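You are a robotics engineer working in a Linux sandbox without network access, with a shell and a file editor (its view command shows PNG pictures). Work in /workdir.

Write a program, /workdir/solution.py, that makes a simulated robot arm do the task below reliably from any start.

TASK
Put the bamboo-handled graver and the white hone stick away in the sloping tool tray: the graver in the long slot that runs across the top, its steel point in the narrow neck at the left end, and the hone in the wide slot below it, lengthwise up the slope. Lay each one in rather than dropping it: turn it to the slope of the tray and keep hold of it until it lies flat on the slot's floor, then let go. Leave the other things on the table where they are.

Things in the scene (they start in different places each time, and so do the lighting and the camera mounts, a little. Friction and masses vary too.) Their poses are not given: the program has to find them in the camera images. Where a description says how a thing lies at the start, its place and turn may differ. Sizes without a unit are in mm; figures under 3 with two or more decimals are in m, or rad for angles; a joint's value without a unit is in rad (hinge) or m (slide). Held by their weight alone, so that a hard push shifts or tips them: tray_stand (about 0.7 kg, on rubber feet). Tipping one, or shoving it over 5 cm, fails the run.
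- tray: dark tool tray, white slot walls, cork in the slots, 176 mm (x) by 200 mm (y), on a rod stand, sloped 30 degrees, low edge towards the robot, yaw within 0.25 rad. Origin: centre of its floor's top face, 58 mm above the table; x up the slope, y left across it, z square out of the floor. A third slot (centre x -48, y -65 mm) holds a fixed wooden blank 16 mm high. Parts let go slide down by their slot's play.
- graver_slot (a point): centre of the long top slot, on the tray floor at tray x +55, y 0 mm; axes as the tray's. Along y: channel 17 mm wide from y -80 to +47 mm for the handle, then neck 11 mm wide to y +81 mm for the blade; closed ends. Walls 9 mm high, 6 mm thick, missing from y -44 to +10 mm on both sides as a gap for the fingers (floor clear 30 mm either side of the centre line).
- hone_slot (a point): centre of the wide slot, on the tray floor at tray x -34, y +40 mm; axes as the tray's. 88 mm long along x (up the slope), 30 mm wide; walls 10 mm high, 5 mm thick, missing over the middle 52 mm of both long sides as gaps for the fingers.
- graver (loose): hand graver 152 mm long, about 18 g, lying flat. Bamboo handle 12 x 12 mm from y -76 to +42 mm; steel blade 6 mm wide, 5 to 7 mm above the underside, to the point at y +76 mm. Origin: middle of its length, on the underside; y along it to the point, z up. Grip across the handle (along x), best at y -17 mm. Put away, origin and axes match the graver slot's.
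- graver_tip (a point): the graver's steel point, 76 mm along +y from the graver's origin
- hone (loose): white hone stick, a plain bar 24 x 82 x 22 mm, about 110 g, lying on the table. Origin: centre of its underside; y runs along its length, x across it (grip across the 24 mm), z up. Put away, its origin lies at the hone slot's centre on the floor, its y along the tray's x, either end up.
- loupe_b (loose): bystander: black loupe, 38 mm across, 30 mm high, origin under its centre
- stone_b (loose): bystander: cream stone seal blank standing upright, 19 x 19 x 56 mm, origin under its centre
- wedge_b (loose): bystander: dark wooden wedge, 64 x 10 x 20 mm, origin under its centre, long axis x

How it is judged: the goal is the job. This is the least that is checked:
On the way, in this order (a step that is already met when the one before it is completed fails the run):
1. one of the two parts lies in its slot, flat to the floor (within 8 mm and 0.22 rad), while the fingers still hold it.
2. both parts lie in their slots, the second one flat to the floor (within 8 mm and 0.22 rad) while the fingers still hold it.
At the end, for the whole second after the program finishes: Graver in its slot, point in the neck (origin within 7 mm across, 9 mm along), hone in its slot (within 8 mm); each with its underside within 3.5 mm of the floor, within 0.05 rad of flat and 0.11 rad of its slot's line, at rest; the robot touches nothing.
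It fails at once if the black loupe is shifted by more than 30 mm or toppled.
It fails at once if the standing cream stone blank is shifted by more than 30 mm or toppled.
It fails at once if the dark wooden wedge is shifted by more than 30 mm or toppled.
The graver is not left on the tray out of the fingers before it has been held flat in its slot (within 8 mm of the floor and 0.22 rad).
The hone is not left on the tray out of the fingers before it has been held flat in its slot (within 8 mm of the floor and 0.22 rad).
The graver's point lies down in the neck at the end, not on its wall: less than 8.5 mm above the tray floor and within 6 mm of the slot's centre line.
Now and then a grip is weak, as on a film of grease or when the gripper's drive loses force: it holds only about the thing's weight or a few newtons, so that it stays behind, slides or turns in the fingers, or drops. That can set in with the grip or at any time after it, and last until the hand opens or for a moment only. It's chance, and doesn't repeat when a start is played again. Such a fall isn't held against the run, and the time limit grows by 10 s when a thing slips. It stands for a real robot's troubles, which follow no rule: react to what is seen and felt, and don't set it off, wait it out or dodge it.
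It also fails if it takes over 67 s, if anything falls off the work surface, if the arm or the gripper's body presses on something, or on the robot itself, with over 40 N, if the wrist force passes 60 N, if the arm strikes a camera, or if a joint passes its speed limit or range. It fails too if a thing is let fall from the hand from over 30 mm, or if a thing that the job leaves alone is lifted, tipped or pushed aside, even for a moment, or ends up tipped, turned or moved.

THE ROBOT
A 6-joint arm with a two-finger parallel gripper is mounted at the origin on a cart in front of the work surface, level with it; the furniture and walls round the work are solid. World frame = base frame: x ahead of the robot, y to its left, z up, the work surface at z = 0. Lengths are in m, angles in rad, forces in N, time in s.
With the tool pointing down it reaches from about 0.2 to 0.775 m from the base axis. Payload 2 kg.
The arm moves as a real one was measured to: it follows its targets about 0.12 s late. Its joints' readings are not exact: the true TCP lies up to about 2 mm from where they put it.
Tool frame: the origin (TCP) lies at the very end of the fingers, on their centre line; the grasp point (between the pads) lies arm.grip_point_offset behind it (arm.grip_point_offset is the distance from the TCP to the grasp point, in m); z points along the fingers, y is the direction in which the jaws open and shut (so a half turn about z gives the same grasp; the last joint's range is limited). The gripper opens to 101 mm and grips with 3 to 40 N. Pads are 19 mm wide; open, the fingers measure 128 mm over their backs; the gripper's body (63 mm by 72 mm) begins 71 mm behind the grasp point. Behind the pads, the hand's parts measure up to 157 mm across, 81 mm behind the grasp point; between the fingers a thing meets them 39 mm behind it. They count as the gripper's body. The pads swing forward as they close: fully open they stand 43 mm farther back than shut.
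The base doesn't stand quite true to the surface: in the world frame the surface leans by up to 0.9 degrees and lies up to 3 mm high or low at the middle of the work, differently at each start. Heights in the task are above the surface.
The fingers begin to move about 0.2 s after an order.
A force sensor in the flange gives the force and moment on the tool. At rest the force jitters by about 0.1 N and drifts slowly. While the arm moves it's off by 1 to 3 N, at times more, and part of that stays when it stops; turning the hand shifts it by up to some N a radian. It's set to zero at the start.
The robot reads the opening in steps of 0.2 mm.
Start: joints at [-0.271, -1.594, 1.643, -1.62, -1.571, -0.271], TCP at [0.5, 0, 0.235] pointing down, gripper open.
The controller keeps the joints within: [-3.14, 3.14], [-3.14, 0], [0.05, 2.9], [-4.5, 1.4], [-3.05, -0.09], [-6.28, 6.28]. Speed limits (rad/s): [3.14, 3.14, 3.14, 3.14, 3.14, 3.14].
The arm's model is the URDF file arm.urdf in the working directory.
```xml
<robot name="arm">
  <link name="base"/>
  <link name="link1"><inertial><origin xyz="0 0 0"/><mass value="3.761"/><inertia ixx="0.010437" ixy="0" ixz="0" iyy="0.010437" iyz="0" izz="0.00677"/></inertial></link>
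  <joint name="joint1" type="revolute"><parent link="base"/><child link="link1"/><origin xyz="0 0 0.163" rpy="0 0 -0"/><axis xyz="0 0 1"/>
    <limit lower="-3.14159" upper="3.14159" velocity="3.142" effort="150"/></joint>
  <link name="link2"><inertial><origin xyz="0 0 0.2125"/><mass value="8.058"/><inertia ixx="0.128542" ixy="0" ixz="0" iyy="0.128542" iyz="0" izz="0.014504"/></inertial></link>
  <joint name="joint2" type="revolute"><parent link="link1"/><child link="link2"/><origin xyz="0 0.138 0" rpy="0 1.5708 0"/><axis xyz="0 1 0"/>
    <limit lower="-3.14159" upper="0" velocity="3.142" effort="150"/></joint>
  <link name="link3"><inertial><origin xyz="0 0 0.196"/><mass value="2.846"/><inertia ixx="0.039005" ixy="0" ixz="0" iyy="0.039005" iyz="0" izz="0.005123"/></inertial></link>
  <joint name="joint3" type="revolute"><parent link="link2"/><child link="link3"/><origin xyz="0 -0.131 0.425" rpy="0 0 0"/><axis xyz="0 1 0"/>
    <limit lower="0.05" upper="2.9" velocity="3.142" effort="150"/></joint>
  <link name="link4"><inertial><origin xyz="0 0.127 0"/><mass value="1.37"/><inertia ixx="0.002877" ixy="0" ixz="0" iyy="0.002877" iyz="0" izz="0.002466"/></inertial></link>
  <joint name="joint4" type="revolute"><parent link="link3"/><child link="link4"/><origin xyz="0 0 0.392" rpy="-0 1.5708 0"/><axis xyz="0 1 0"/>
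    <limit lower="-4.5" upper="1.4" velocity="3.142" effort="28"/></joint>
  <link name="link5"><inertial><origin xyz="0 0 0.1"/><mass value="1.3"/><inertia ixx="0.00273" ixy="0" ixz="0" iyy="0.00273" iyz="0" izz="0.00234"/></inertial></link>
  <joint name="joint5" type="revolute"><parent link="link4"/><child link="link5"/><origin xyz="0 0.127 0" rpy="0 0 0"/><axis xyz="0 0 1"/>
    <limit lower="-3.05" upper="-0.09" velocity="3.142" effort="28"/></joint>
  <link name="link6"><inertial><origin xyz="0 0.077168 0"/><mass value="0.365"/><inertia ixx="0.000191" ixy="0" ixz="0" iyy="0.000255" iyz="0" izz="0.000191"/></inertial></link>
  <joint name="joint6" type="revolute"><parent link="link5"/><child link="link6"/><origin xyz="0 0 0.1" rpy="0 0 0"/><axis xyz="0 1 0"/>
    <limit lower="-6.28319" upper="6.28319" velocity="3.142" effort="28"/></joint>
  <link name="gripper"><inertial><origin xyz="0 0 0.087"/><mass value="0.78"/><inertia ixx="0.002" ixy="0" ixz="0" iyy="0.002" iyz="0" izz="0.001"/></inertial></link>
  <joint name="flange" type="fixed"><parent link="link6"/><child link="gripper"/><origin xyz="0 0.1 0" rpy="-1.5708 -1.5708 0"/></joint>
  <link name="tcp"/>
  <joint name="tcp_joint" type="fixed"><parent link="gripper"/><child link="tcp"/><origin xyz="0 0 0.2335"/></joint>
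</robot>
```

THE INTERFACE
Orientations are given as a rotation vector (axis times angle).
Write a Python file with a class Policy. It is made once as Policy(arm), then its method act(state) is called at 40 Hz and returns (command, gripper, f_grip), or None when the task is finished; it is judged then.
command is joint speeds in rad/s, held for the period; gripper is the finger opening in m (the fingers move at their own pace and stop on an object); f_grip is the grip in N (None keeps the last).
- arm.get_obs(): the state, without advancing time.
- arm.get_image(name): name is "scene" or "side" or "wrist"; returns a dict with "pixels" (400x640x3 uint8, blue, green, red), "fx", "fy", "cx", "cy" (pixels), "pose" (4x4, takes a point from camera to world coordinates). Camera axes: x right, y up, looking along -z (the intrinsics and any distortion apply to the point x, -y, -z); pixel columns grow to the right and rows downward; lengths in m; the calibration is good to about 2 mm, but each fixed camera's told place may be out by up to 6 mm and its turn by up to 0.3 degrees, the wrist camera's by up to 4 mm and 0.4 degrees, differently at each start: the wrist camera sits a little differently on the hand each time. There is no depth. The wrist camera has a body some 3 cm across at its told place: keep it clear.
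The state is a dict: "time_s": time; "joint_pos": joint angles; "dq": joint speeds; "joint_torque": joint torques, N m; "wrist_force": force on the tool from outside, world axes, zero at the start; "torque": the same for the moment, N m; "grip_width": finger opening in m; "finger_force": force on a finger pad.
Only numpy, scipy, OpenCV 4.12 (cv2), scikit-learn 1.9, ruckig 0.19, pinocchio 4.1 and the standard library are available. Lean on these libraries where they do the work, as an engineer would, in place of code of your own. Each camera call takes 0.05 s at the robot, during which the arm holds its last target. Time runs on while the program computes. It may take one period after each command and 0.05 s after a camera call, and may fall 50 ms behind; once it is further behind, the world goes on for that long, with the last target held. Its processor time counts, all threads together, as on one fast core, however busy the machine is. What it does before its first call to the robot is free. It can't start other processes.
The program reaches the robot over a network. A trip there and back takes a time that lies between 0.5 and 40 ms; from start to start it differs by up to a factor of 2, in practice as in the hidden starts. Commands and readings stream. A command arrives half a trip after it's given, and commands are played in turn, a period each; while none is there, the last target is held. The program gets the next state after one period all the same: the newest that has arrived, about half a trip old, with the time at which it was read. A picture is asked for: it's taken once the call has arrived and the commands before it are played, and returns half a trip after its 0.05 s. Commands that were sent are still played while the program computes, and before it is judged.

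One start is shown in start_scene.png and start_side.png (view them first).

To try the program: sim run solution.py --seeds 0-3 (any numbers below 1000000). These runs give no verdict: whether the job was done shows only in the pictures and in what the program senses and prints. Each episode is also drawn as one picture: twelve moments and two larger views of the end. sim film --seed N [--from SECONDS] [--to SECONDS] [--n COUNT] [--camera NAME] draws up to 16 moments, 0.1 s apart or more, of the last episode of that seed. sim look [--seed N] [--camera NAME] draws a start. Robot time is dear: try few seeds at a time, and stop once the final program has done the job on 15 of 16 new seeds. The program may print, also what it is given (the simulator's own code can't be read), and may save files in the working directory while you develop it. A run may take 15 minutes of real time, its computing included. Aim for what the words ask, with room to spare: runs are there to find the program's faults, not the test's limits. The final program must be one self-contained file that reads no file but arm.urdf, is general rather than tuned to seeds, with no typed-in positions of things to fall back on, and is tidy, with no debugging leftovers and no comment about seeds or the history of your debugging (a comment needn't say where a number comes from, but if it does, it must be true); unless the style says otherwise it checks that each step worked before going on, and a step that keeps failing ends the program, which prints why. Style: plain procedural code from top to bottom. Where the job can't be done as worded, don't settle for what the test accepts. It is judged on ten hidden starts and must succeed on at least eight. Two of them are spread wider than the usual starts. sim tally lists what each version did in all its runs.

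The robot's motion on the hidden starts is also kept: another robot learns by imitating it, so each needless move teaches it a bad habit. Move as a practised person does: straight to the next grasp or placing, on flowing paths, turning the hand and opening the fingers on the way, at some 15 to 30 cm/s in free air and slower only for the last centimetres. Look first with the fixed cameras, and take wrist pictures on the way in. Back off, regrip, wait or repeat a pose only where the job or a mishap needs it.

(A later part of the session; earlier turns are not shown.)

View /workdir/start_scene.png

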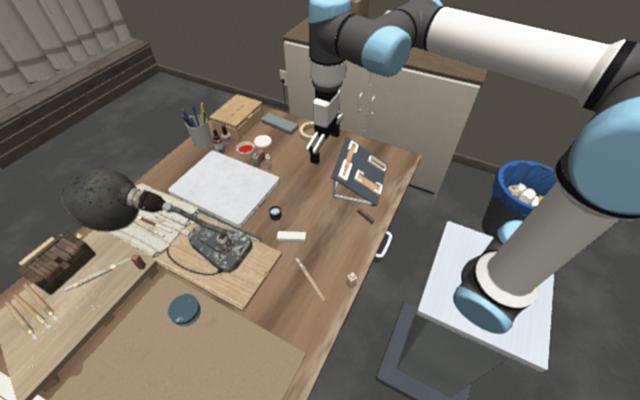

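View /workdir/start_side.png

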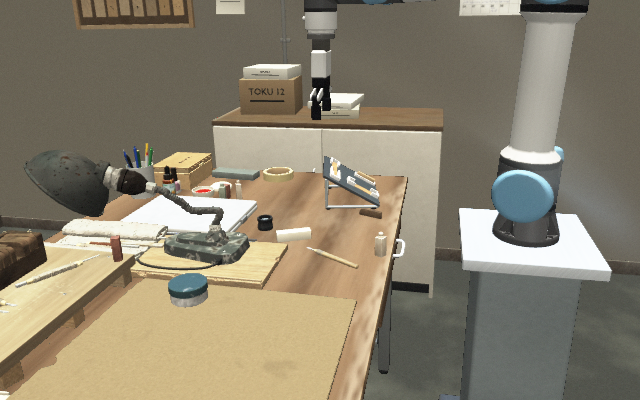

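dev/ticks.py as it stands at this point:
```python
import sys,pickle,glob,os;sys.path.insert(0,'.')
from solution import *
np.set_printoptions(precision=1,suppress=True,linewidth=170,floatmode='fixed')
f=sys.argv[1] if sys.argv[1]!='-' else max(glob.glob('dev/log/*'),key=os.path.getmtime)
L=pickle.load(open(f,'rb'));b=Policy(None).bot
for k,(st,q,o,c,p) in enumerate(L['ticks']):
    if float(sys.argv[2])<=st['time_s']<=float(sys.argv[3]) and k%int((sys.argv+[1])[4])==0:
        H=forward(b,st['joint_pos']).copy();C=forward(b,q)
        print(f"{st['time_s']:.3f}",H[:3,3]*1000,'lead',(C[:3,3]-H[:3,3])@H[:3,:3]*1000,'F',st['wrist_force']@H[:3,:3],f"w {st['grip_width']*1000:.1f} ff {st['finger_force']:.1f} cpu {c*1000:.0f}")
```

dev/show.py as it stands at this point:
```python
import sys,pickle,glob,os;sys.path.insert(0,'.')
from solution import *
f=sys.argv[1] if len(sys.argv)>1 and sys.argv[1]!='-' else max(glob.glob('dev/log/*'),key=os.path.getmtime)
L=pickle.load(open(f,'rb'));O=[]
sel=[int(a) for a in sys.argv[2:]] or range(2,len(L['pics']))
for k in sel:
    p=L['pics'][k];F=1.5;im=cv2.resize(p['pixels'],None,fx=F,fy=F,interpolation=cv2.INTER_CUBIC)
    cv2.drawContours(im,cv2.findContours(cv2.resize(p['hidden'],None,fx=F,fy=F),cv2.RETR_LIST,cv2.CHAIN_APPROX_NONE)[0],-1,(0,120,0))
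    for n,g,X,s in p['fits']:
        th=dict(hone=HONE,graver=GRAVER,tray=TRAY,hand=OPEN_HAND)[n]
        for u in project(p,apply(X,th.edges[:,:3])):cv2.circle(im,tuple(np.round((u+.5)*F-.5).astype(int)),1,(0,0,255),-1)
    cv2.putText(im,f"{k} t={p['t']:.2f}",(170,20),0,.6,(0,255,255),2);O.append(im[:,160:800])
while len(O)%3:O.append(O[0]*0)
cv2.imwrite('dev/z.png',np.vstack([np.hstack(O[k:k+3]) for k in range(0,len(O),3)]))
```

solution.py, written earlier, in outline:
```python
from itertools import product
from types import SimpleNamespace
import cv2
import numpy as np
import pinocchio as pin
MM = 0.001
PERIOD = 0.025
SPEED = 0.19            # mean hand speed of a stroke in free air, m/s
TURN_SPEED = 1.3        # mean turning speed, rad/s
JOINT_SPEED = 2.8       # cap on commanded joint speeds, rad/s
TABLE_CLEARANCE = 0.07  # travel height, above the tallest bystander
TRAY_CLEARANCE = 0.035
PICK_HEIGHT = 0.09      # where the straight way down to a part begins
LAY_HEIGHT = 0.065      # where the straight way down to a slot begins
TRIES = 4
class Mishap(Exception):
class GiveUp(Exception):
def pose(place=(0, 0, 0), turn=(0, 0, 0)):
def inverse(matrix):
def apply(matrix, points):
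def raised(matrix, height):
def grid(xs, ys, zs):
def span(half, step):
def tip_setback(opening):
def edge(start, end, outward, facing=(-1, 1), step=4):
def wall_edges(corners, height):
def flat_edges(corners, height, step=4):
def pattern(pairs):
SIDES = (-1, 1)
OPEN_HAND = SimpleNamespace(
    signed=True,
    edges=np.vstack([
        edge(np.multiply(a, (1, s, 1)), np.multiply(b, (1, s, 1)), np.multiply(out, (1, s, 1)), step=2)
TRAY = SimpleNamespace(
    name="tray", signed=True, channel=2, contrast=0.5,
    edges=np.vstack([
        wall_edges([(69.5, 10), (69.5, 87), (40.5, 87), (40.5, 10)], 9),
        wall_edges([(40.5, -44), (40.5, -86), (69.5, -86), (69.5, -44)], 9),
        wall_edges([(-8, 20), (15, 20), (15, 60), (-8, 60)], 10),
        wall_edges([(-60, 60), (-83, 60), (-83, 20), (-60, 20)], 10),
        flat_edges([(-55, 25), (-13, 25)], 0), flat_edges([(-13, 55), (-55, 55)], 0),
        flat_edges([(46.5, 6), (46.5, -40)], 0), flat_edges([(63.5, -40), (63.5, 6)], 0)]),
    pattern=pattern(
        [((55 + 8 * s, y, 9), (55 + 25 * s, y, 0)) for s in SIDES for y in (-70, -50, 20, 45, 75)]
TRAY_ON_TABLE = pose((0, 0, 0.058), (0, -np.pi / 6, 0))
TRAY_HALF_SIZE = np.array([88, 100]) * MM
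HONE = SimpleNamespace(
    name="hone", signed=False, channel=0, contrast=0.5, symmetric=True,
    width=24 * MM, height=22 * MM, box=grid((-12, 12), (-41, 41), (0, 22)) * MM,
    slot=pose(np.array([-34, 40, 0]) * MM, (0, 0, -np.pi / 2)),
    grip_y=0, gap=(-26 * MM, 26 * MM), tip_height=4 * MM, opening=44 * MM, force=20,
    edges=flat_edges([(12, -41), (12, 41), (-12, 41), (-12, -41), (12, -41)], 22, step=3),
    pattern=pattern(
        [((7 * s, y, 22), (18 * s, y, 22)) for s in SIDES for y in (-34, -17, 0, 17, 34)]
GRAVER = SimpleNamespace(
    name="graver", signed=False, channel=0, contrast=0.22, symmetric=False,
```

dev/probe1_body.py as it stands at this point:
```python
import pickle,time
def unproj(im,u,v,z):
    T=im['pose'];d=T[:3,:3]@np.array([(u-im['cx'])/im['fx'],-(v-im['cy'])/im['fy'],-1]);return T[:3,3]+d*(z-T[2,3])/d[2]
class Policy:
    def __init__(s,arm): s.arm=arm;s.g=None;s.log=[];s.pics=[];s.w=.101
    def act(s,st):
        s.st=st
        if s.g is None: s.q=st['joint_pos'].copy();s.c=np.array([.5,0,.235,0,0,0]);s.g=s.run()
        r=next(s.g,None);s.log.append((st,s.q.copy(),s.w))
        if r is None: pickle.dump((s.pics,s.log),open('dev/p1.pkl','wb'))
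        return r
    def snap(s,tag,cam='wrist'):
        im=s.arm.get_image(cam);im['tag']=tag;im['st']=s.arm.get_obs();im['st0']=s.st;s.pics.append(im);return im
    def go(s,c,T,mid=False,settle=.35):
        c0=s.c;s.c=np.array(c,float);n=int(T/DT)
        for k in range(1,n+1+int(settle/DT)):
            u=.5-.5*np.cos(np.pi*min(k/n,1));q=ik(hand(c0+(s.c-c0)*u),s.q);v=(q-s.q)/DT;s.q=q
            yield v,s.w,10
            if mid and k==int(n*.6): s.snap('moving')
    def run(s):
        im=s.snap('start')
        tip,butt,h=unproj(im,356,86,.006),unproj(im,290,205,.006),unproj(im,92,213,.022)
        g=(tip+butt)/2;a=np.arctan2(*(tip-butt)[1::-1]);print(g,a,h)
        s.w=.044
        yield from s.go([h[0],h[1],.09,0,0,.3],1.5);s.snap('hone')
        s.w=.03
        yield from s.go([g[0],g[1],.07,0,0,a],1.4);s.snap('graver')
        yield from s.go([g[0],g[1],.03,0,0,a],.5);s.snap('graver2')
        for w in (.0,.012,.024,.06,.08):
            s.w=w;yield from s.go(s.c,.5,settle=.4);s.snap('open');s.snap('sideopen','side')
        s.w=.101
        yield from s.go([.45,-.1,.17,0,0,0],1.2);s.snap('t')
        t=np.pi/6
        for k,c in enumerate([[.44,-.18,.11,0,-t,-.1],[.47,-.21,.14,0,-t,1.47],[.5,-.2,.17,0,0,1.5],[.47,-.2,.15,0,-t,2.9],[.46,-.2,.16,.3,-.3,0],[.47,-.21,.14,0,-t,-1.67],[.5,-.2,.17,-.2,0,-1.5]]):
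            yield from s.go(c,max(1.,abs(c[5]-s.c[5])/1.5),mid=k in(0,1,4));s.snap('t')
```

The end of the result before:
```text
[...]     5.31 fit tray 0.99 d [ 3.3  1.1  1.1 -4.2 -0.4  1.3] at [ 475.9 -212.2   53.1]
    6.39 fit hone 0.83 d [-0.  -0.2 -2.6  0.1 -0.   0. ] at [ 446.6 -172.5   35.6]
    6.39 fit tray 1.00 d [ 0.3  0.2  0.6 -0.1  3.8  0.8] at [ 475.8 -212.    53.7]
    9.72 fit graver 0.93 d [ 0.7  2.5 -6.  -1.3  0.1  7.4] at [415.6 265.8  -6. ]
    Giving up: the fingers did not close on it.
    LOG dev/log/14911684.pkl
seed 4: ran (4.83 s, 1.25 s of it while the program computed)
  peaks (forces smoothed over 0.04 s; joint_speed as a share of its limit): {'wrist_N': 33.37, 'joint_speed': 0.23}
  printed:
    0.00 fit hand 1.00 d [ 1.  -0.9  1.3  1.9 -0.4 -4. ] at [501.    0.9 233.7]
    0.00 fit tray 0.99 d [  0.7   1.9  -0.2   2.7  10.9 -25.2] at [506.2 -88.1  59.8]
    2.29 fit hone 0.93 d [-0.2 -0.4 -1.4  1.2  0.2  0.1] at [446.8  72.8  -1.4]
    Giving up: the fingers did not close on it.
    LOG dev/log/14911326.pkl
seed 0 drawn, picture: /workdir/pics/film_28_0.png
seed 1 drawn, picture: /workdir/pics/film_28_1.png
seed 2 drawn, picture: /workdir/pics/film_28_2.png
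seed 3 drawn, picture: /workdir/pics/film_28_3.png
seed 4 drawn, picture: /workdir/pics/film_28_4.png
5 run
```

```bash
cd /workdir; python dev/ticks.py dev/log/14907565.pkl 3.4 4.0; echo; python dev/ticks.py dev/log/14911326.pkl 3.3 4; echo; python dev/ticks.py dev/log/14911684.pkl 3.3 3.7;echo;  python dev/ticks.py dev/log/14911684.pkl 10.7 11.5; python dev/show.py dev/log/14913838.pkl 3 4 5 6 8 9 10
```

View /workdir/dev/z.png

```text
3.408 [487.0  85.7  -0.4] lead [ 0.0 -0.1  0.4] F [ 9.4 -5.0  0.1] w 44.0 ff 0.0 cpu 0
3.433 [487.0  85.7  -0.6] lead [ 0.0 -0.1  0.2] F [ 9.2 -5.4 -0.0] w 44.0 ff 0.0 cpu 0
3.458 [487.1  85.7  -0.7] lead [ 0.0 -0.1  0.1] F [ 9.0 -5.3 -0.3] w 44.0 ff 0.0 cpu 0
3.483 [487.1  85.7  -0.7] lead [ 0.0 -0.0  0.1] F [ 9.0 -5.3 -0.1] w 42.0 ff 0.0 cpu 0
3.508 [487.1  85.7  -0.8] lead [ 0.0 -0.0  0.1] F [ 9.1 -5.1 -1.9] w 39.0 ff 2.6 cpu 0
3.533 [487.9  85.7  -0.4] lead [-0.0  0.7  0.4] F [  7.5 -14.6  -9.7] w 36.2 ff 5.0 cpu 0
3.558 [488.3  85.7   0.0] lead [-0.1  1.2  0.9] F [  8.3  -1.0 -22.1] w 33.8 ff 10.1 cpu 0
3.583 [488.4  85.7   0.3] lead [-0.1  1.2  1.1] F [  7.7  -1.0 -28.0] w 32.2 ff 12.1 cpu 0

3.300 [446.7  72.8   1.8] lead [ 0.1 -0.0  1.3] F [-0.2 -1.4 -0.6] w 44.0 ff 0.0 cpu 0
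3.325 [446.7  72.8   1.4] lead [ 0.1 -0.0  0.8] F [-0.0 -1.1 -0.6] w 44.0 ff 0.0 cpu 0
3.350 [446.7  72.8   1.1] lead [ 0.1 -0.0  0.5] F [-0.4 -1.9 -0.6] w 44.0 ff 0.0 cpu 0
3.375 [446.7  72.8   0.9] lead [ 0.1 -0.0  0.3] F [-0.1 -1.8 -0.5] w 44.0 ff 0.0 cpu 0
3.400 [446.7  72.8   0.8] lead [ 0.1 -0.0  0.2] F [-0.1 -1.4 -0.4] w 44.0 ff 0.0 cpu 0
3.425 [446.7  72.8   0.7] lead [ 0.1 -0.0  0.1] F [ 0.3 -1.2 -0.3] w 42.8 ff 0.0 cpu 0
3.450 [446.7  72.8   0.6] lead [ 0.0 -0.0  0.1] F [ 0.3 -1.2 -0.4] w 40.0 ff 0.0 cpu 0
3.475 [446.8  72.8   0.6] lead [ 0.0 -0.0  0.0] F [-0.1 -1.1 -0.2] w 36.8 ff 0.0 cpu 0
3.500 [446.8  72.8   0.6] lead [ 0.0 -0.0  0.0] F [ 0.0 -1.3 -0.3] w 33.6 ff 0.0 cpu 0
3.525 [446.7  72.5   0.7] lead [-0.0 -0.3  0.1] F [-12.7  14.1 -31.0] w 31.0 ff 14.7 cpu 0

3.308 [473.1  56.6  -3.6] lead [0.0 0.1 0.1] F [-0.8 -1.4 -0.0] w 44.0 ff 0.0 cpu 0
3.333 [473.1  56.6  -3.6] lead [0.0 0.0 0.1] F [-0.9 -1.1  0.2] w 42.0 ff 0.0 cpu 0
3.358 [473.2  56.6  -3.6] lead [0.0 0.0 0.1] F [-1.0 -1.1  0.4] w 39.0 ff 0.0 cpu 0
3.383 [473.2  56.6  -3.7] lead [0.0 0.0 0.0] F [-1.0 -1.4  0.2] w 35.8 ff 0.0 cpu 0
3.408 [473.2  56.6  -3.7] lead [0.0 0.0 0.0] F [-1.0 -1.2  0.3] w 32.6 ff 0.0 cpu 0
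3.433 [473.2  56.6  -3.7] lead [0.0 0.0 0.0] F [-0.9 -1.3  0.3] w 29.4 ff 0.0 cpu 0
3.458 [473.2  56.6  -3.7] lead [0.0 0.0 0.0] F [-1.0 -1.4  0.4] w 26.2 ff 0.0 cpu 0
3.483 [473.2  56.6  -3.7] lead [ 0.0 -0.0  0.0] F [-1.8  0.3 -9.3] w 23.2 ff 7.5 cpu 0
3.508 [473.4  56.5  -3.5] lead [-0.1 -0.2 -0.0] F [-0.9 -1.3 -3.1] w 23.0 ff 18.3 cpu 0
3.533 [473.4  56.5  -3.5] lead [-0.1 -0.2 -0.8] F [-1.2 -0.7 -2.3] w 23.0 ff 18.1 cpu 0
3.558 [473.4  56.5  -3.5] lead [-0.1 -0.2 -2.0] F [-1.0 -0.5 -1.4] w 23.0 ff 18.0 cpu 0
3.583 [473.3  56.6  -3.5] lead [-0.0 -0.1 -3.7] F [-0.9 -1.3  1.3] w 23.0 ff 17.7 cpu 0
3.608 [473.2  56.6  -3.3] lead [ 0.0  0.0 -5.6] F [-1.1 -1.5  2.0] w 23.0 ff 17.7 cpu 0
3.633 [473.0  56.6  -2.9] lead [ 0.1  0.1 -7.8] F [-0.9 -0.9  2.6] w 23.0 ff 17.7 cpu 0
3.658 [472.9  56.7  -2.1] lead [  0.1   0.2 -10.0] F [-0.9 -1.3  2.1] w 23.0 ff 17.7 cpu 0
3.683 [472.9  56.7  -1.0] lead [  0.1   0.3 -12.2] F [-0.6 -1.0  2.1] w 23.0 ff 17.7 cpu 0

10.700 [426.2 279.0  -2.6] lead [0.1 0.0 1.6] F [-0.7 -0.9  0.7] w 28.0 ff 0.0 cpu 0
10.725 [426.2 279.0  -3.1] lead [0.1 0.1 1.0] F [-0.4 -0.7  1.3] w 28.0 ff 0.0 cpu 0
10.750 [426.1 279.0  -3.5] lead [0.1 0.1 0.6] F [-0.5 -1.0  0.9] w 28.0 ff 0.0 cpu 0
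10.775 [426.2 279.0  -3.8] lead [0.1 0.1 0.4] F [-0.8 -1.4  0.8] w 28.0 ff 0.0 cpu 0
10.800 [426.2 279.0  -3.9] lead [0.1 0.0 0.2] F [-0.7 -1.4  0.0] w 28.0 ff 0.1 cpu 0
10.825 [426.2 279.0  -4.0] lead [0.1 0.0 0.2] F [-1.9 -1.8 -2.4] w 28.0 ff 1.2 cpu 0
10.850 [426.5 278.8  -3.9] lead [ 0.0 -0.3  0.2] F [-4.9  7.2 -9.9] w 26.2 ff 5.3 cpu 0
10.875 [427.2 278.3  -3.6] lead [-0.1 -1.2  0.6] F [ -5.1  10.0 -12.2] w 23.4 ff 6.4 cpu 0
10.900 [427.9 278.1  -3.3] lead [-0.3 -1.9  0.9] F [ -6.1  13.0 -14.5] w 20.4 ff 7.7 cpu 0
10.925 [428.4 277.9  -3.0] lead [-0.5 -2.4  1.2] F [ -5.5  13.2 -17.8] w 17.2 ff 9.1 cpu 0
```

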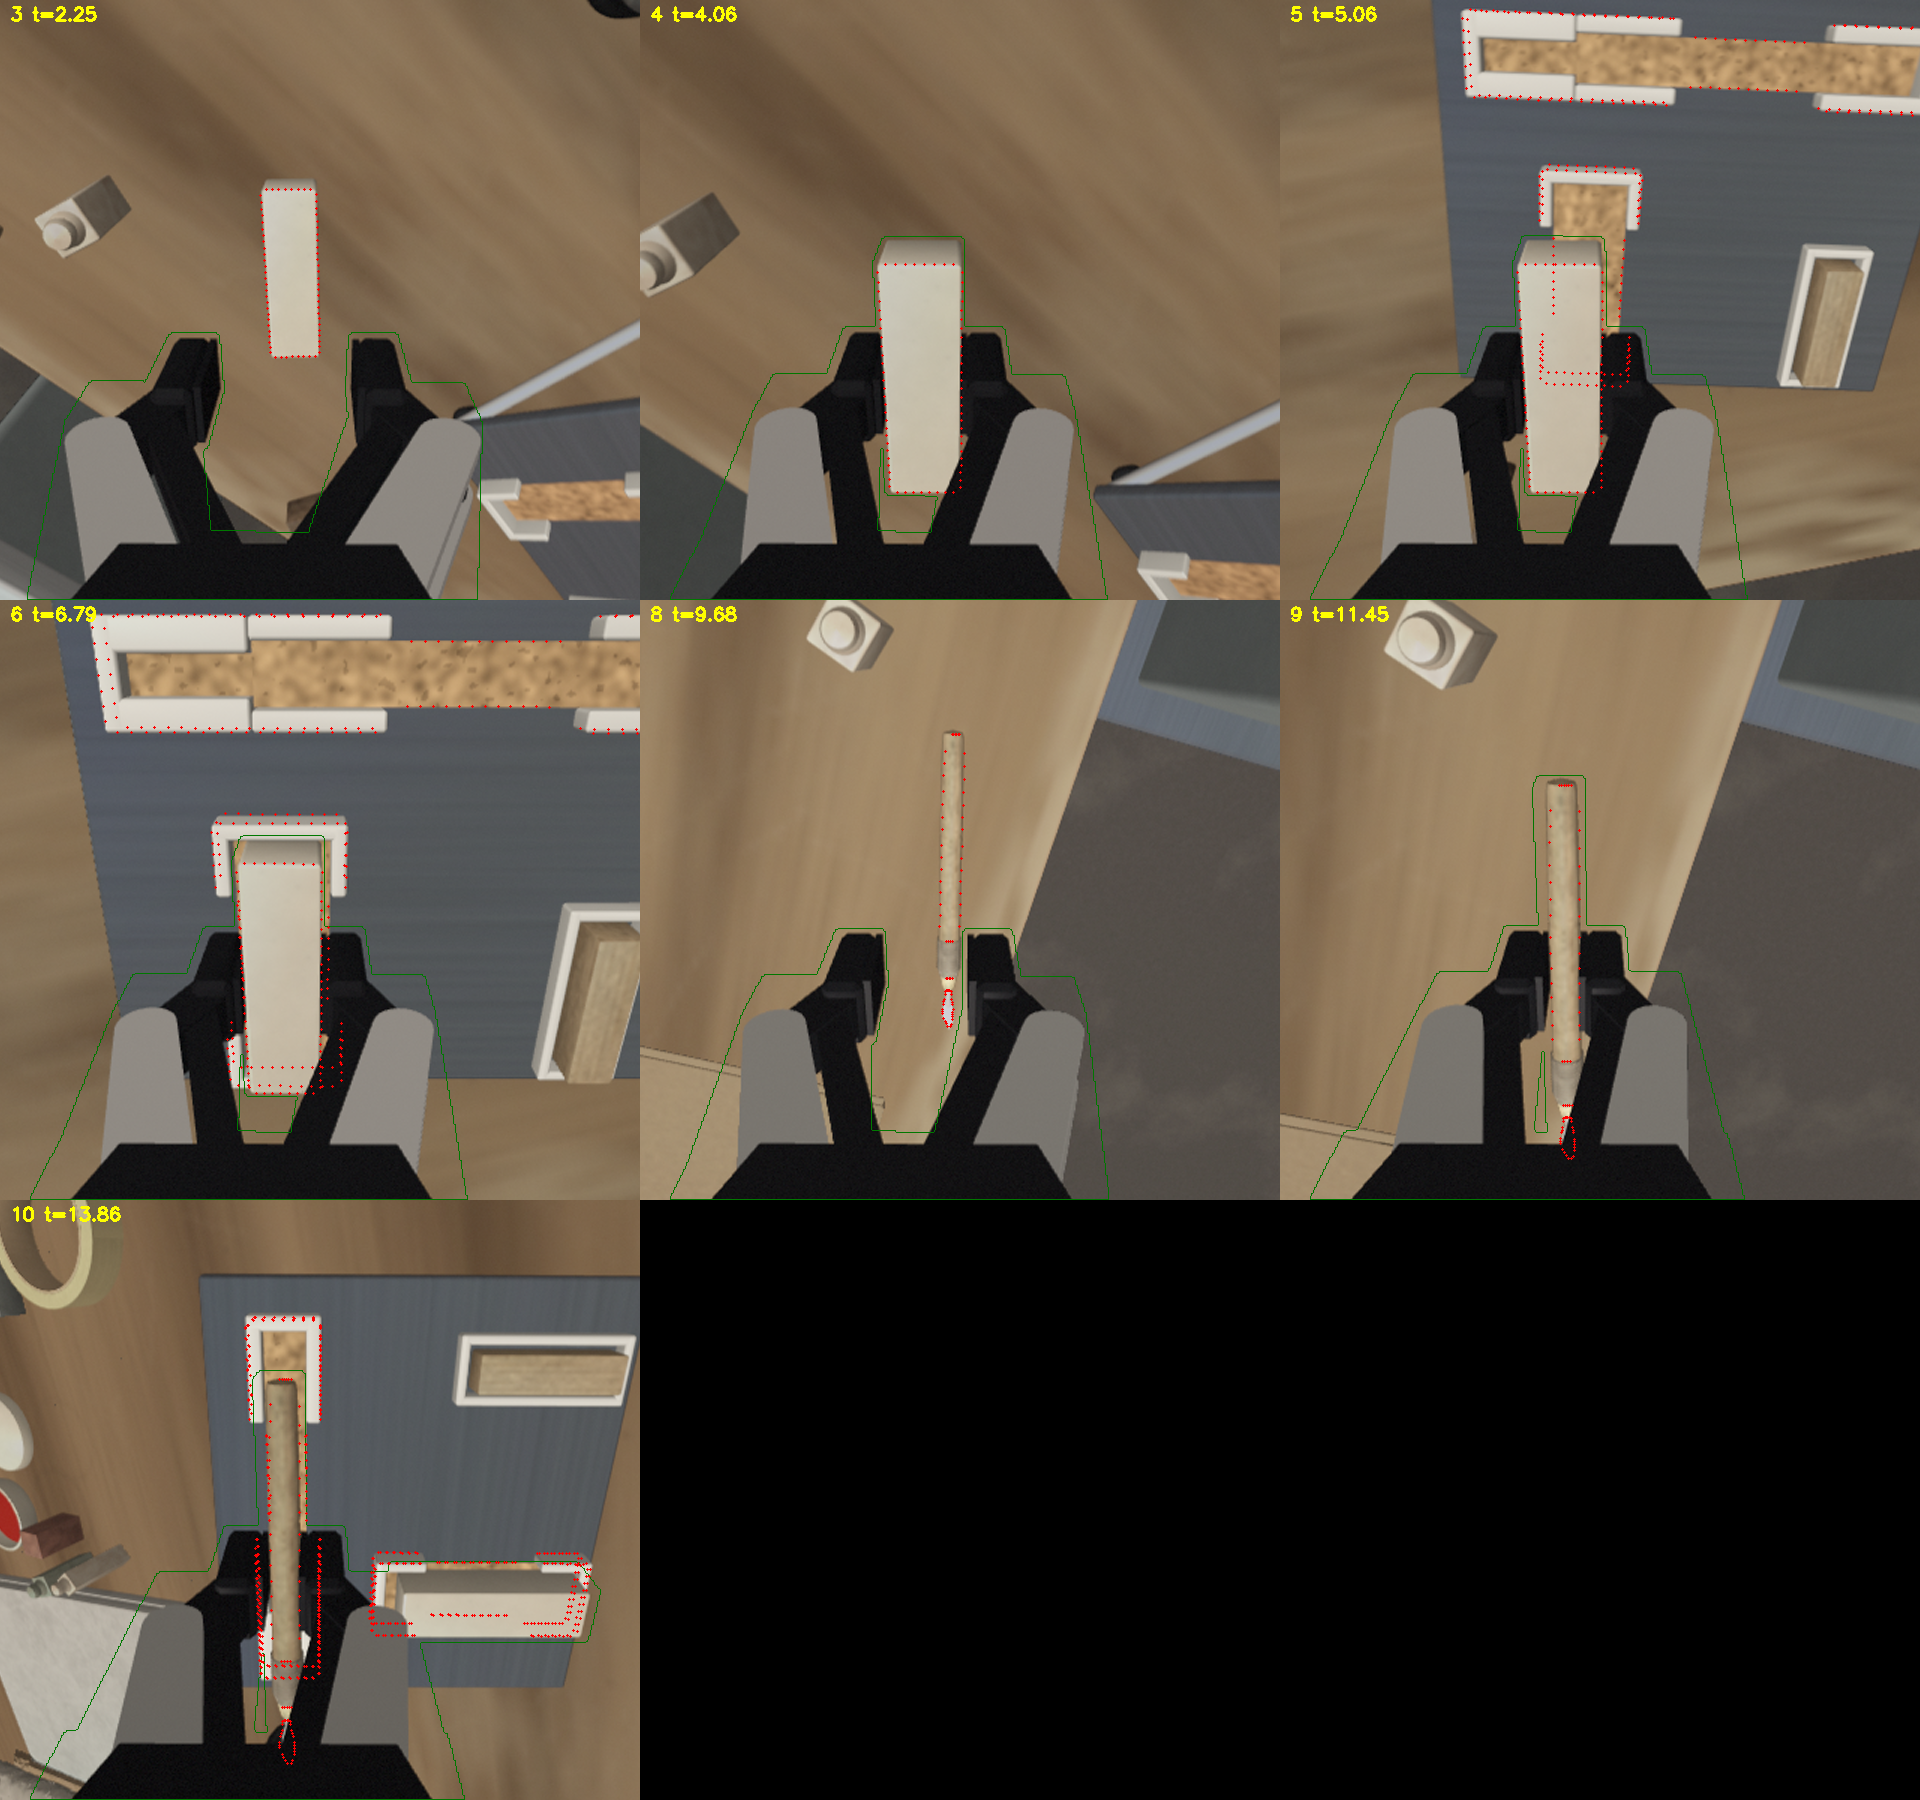

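```bash
cd /workdir; cat > dev/cal1.py <<'E'
import sys,pickle;sys.path.insert(0,'.')
from solution import *
from scipy.optimize import least_squares
np.set_printoptions(precision=2,suppress=True,linewidth=170)
P,L=pickle.load(open('dev/p1.pkl','rb'));m5,m0,T=(np.load(f'dev/{n}.npy') for n in('mount5','mount0','tray5'))
W=[prepare(p) for p in P if p['tag'] in('t','moving')]
segs=[]
def add(pts,h,kinds):
    for a,b in zip(pts,pts[1:]):
        out=np.array((b[1]-a[1],a[0]-b[0],0.))
        for z,fa,sg in kinds: segs.append((f'{a}{b} z{z} {fa}',edge((*a,z),(*b,z),out*sg,fa)))
K=lambda h:((h,(-1,.03),1),(h,(.3,1),1),(0,(.3,1),1))
add([(69.5, 10), (69.5, 87), (40.5, 87), (40.5, 10)],9,K(9));add([(40.5, -44), (40.5, -86), (69.5, -86), (69.5, -44)],9,K(9))
add([(-8, 20), (15, 20), (15, 60), (-8, 60)],10,K(10));add([(-60, 60), (-83, 60), (-83, 20), (-60, 20)],10,K(10))
for p in([(-55, 25), (-13, 25)],[(-13, 55), (-55, 55)],[(46.5, 6), (46.5, -40)],[(63.5, -40), (63.5, 6)]):add(p,0,((0,(-1,1),1),))
n0=len(segs)
add([(-82,-79),(-14,-79),(-14,-51),(-82,-51)],8,K(8))
add([(88,-100),(88,100),(-88,100),(-88,-100),(88,-100)],0,((0,(0.03,1),-1),))
th=SimpleNamespace(signed=True,edges=np.vstack([s[1] for s in segs]));ids=np.concatenate([[k]*len(s[1]) for k,s in enumerate(segs)])
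Ms=[]
for im in W:
    im['hand']=im['pose']@inverse(m0);im['pose']=im['hand']@m5;hide_hand(im,.1008);im['smooth'][...,1]=im['smooth'][...,2]
    pts,uv,n,_=measure_edges(im,th,T,4)
    idx=np.array([np.flatnonzero((th.edges[:,:3]==p).all(1)) for p in pts],dtype=object)
    cam=inverse(T)@im['pose'];s=cam[:3,3]-th.edges[:,:3];fa=(s*th.edges[:,6:9]).sum(1)/np.linalg.norm(s,axis=1);vis=(fa>=th.edges[:,9])&(fa<=th.edges[:,10])
    idx=np.array([[j for j in i if vis[j]][0] for i in idx]);Ms.append((idx,uv,n))
N=len(segs)
def res(x):
    o=[];off=x[16:16+N];dz=x[16+N:]
    for im,(i,uv,n) in zip(W,Ms):
        pts=th.edges[i,:3]+(off[ids[i],None]*th.edges[i,6:9]+dz[ids[i],None]*[0,0,1])*MM
        c=apply(inverse(im['hand']@pose(x[:3]*MM,x[3:6]*MM)@m5)@T@pose(x[6:9]*MM,x[9:12]*MM),pts)
        p=c[:,:2]/-c[:,2:]*[1,-1];p=p*(1+x[15]*MM*(p**2).sum(1))[:,None]*im['fx']*(1+x[14]*MM)+[im['cx']+x[12],im['cy']+x[13]]
        o.append(((p-uv)*n).sum(1))
    return np.concatenate(o)
for free in(0,1):
    pr=np.r_[[.01]*12,[.01 if free else 100]*4,[5]*n0,[.2]*(N-n0),[5]*n0,[.3]*(N-n0)]
    r=least_squares(lambda x:np.r_[res(x),x*pr],np.zeros(16+2*N),loss='cauchy',f_scale=.4,max_nfev=25);x=r.x
    print('mount',(pose(x[:3]*MM,x[3:6]*MM)@m5-m0)[:3,3]*1000,x[3:6],'tray',x[6:12],'intr',x[12:16],np.median(abs(res(x))))
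    if not free:
        e=res(x);ii=np.concatenate([ids[m[0]] for m in Ms])
        for k,s in enumerate(segs):
            if (ii==k).sum()>8:print(s[0],(ii==k).sum(),x[16+k].round(2),x[16+N+k].round(2),np.median(abs(e[ii==k])).round(2))
E
python dev/cal1.py
```

```text
mount [-3.22 -0.44 -0.44] [ 0.31 -1.26 -1.86] tray [ 0.01  0.01 -0.21  2.61 -1.27  2.4 ] intr [-0.  0. -0.  0.] 0.11659810059349501
(69.5, 10)(69.5, 87) z9 (-1, 0.03) 114 -0.12 -0.01 0.1
(69.5, 87)(40.5, 87) z9 (-1, 0.03) 63 -0.06 -0.02 0.08
(40.5, 87)(40.5, 10) z9 (-1, 0.03) 152 -0.02 -0.35 0.09
(40.5, 87)(40.5, 10) z9 (0.3, 1) 19 -0.15 0.01 0.06
(40.5, 87)(40.5, 10) z0 (0.3, 1) 19 -0.17 0.01 0.04
(40.5, -44)(40.5, -86) z9 (-1, 0.03) 80 -0.04 -0.1 0.12
(40.5, -44)(40.5, -86) z9 (0.3, 1) 10 -0.18 0.01 0.06
(40.5, -44)(40.5, -86) z0 (0.3, 1) 10 -0.08 0.02 0.13
(40.5, -86)(69.5, -86) z9 (-1, 0.03) 65 0.02 0.01 0.08
(69.5, -86)(69.5, -44) z9 (-1, 0.03) 52 -0.11 0.0 0.08
(69.5, -86)(69.5, -44) z9 (0.3, 1) 16 0.02 -0.01 0.1
(-8, 20)(15, 20) z10 (-1, 0.03) 42 -0.07 -0.01 0.1
(15, 20)(15, 60) z10 (-1, 0.03) 30 -0.04 -0.02 0.24
(15, 20)(15, 60) z10 (0.3, 1) 48 -0.09 0.01 0.11
(15, 20)(15, 60) z0 (0.3, 1) 50 -0.32 0.01 0.09
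(15, 60)(-8, 60) z10 (-1, 0.03) 48 -0.08 -0.01 0.11
(-60, 60)(-83, 60) z10 (-1, 0.03) 48 -0.07 -0.02 0.1
(-83, 60)(-83, 20) z10 (-1, 0.03) 110 -0.04 0.02 0.14
(-83, 20)(-60, 20) z10 (-1, 0.03) 42 -0.03 -0.01 0.13
(-55, 25)(-13, 25) z0 (-1, 1) 110 0.11 0.87 0.09
(-13, 55)(-55, 55) z0 (-1, 1) 110 0.11 0.87 0.09
(46.5, 6)(46.5, -40) z0 (-1, 1) 132 0.23 0.95 0.13
(63.5, -40)(63.5, 6) z0 (-1, 1) 131 -0.02 0.85 0.14
(-82, -79)(-14, -79) z8 (-1, 0.03) 168 -0.18 -0.38 0.11
(-14, -79)(-14, -51) z8 (0.3, 1) 33 -0.19 -1.32 0.2
(-14, -79)(-14, -51) z0 (0.3, 1) 35 -0.51 -0.07 0.12
(-14, -51)(-82, -51) z8 (-1, 0.03) 34 -0.11 -0.89 0.11
(-14, -51)(-82, -51) z8 (0.3, 1) 102 -0.27 -1.5 0.07
(-14, -51)(-82, -51) z0 (0.3, 1) 100 -7.75 -10.6 0.68
(88, -100)(88, 100) z0 (0.03, 1) 228 0.22 -0.8 0.11
(88, 100)(-88, 100) z0 (0.03, 1) 377 -0.18 -1.3 0.16
(-88, 100)(-88, -100) z0 (0.03, 1) 452 -0.25 -0.52 0.17
(-88, -100)(88, -100) z0 (0.03, 1) 408 -0.06 -0.91 0.09
mount [-2.8  -0.6  -2.02] [ 0.42 -4.31 -1.78] tray [-0.    0.02 -0.3   2.19 -1.72  2.54] intr [-0.28  1.6   4.95  1.76] 0.11351071064370777
```

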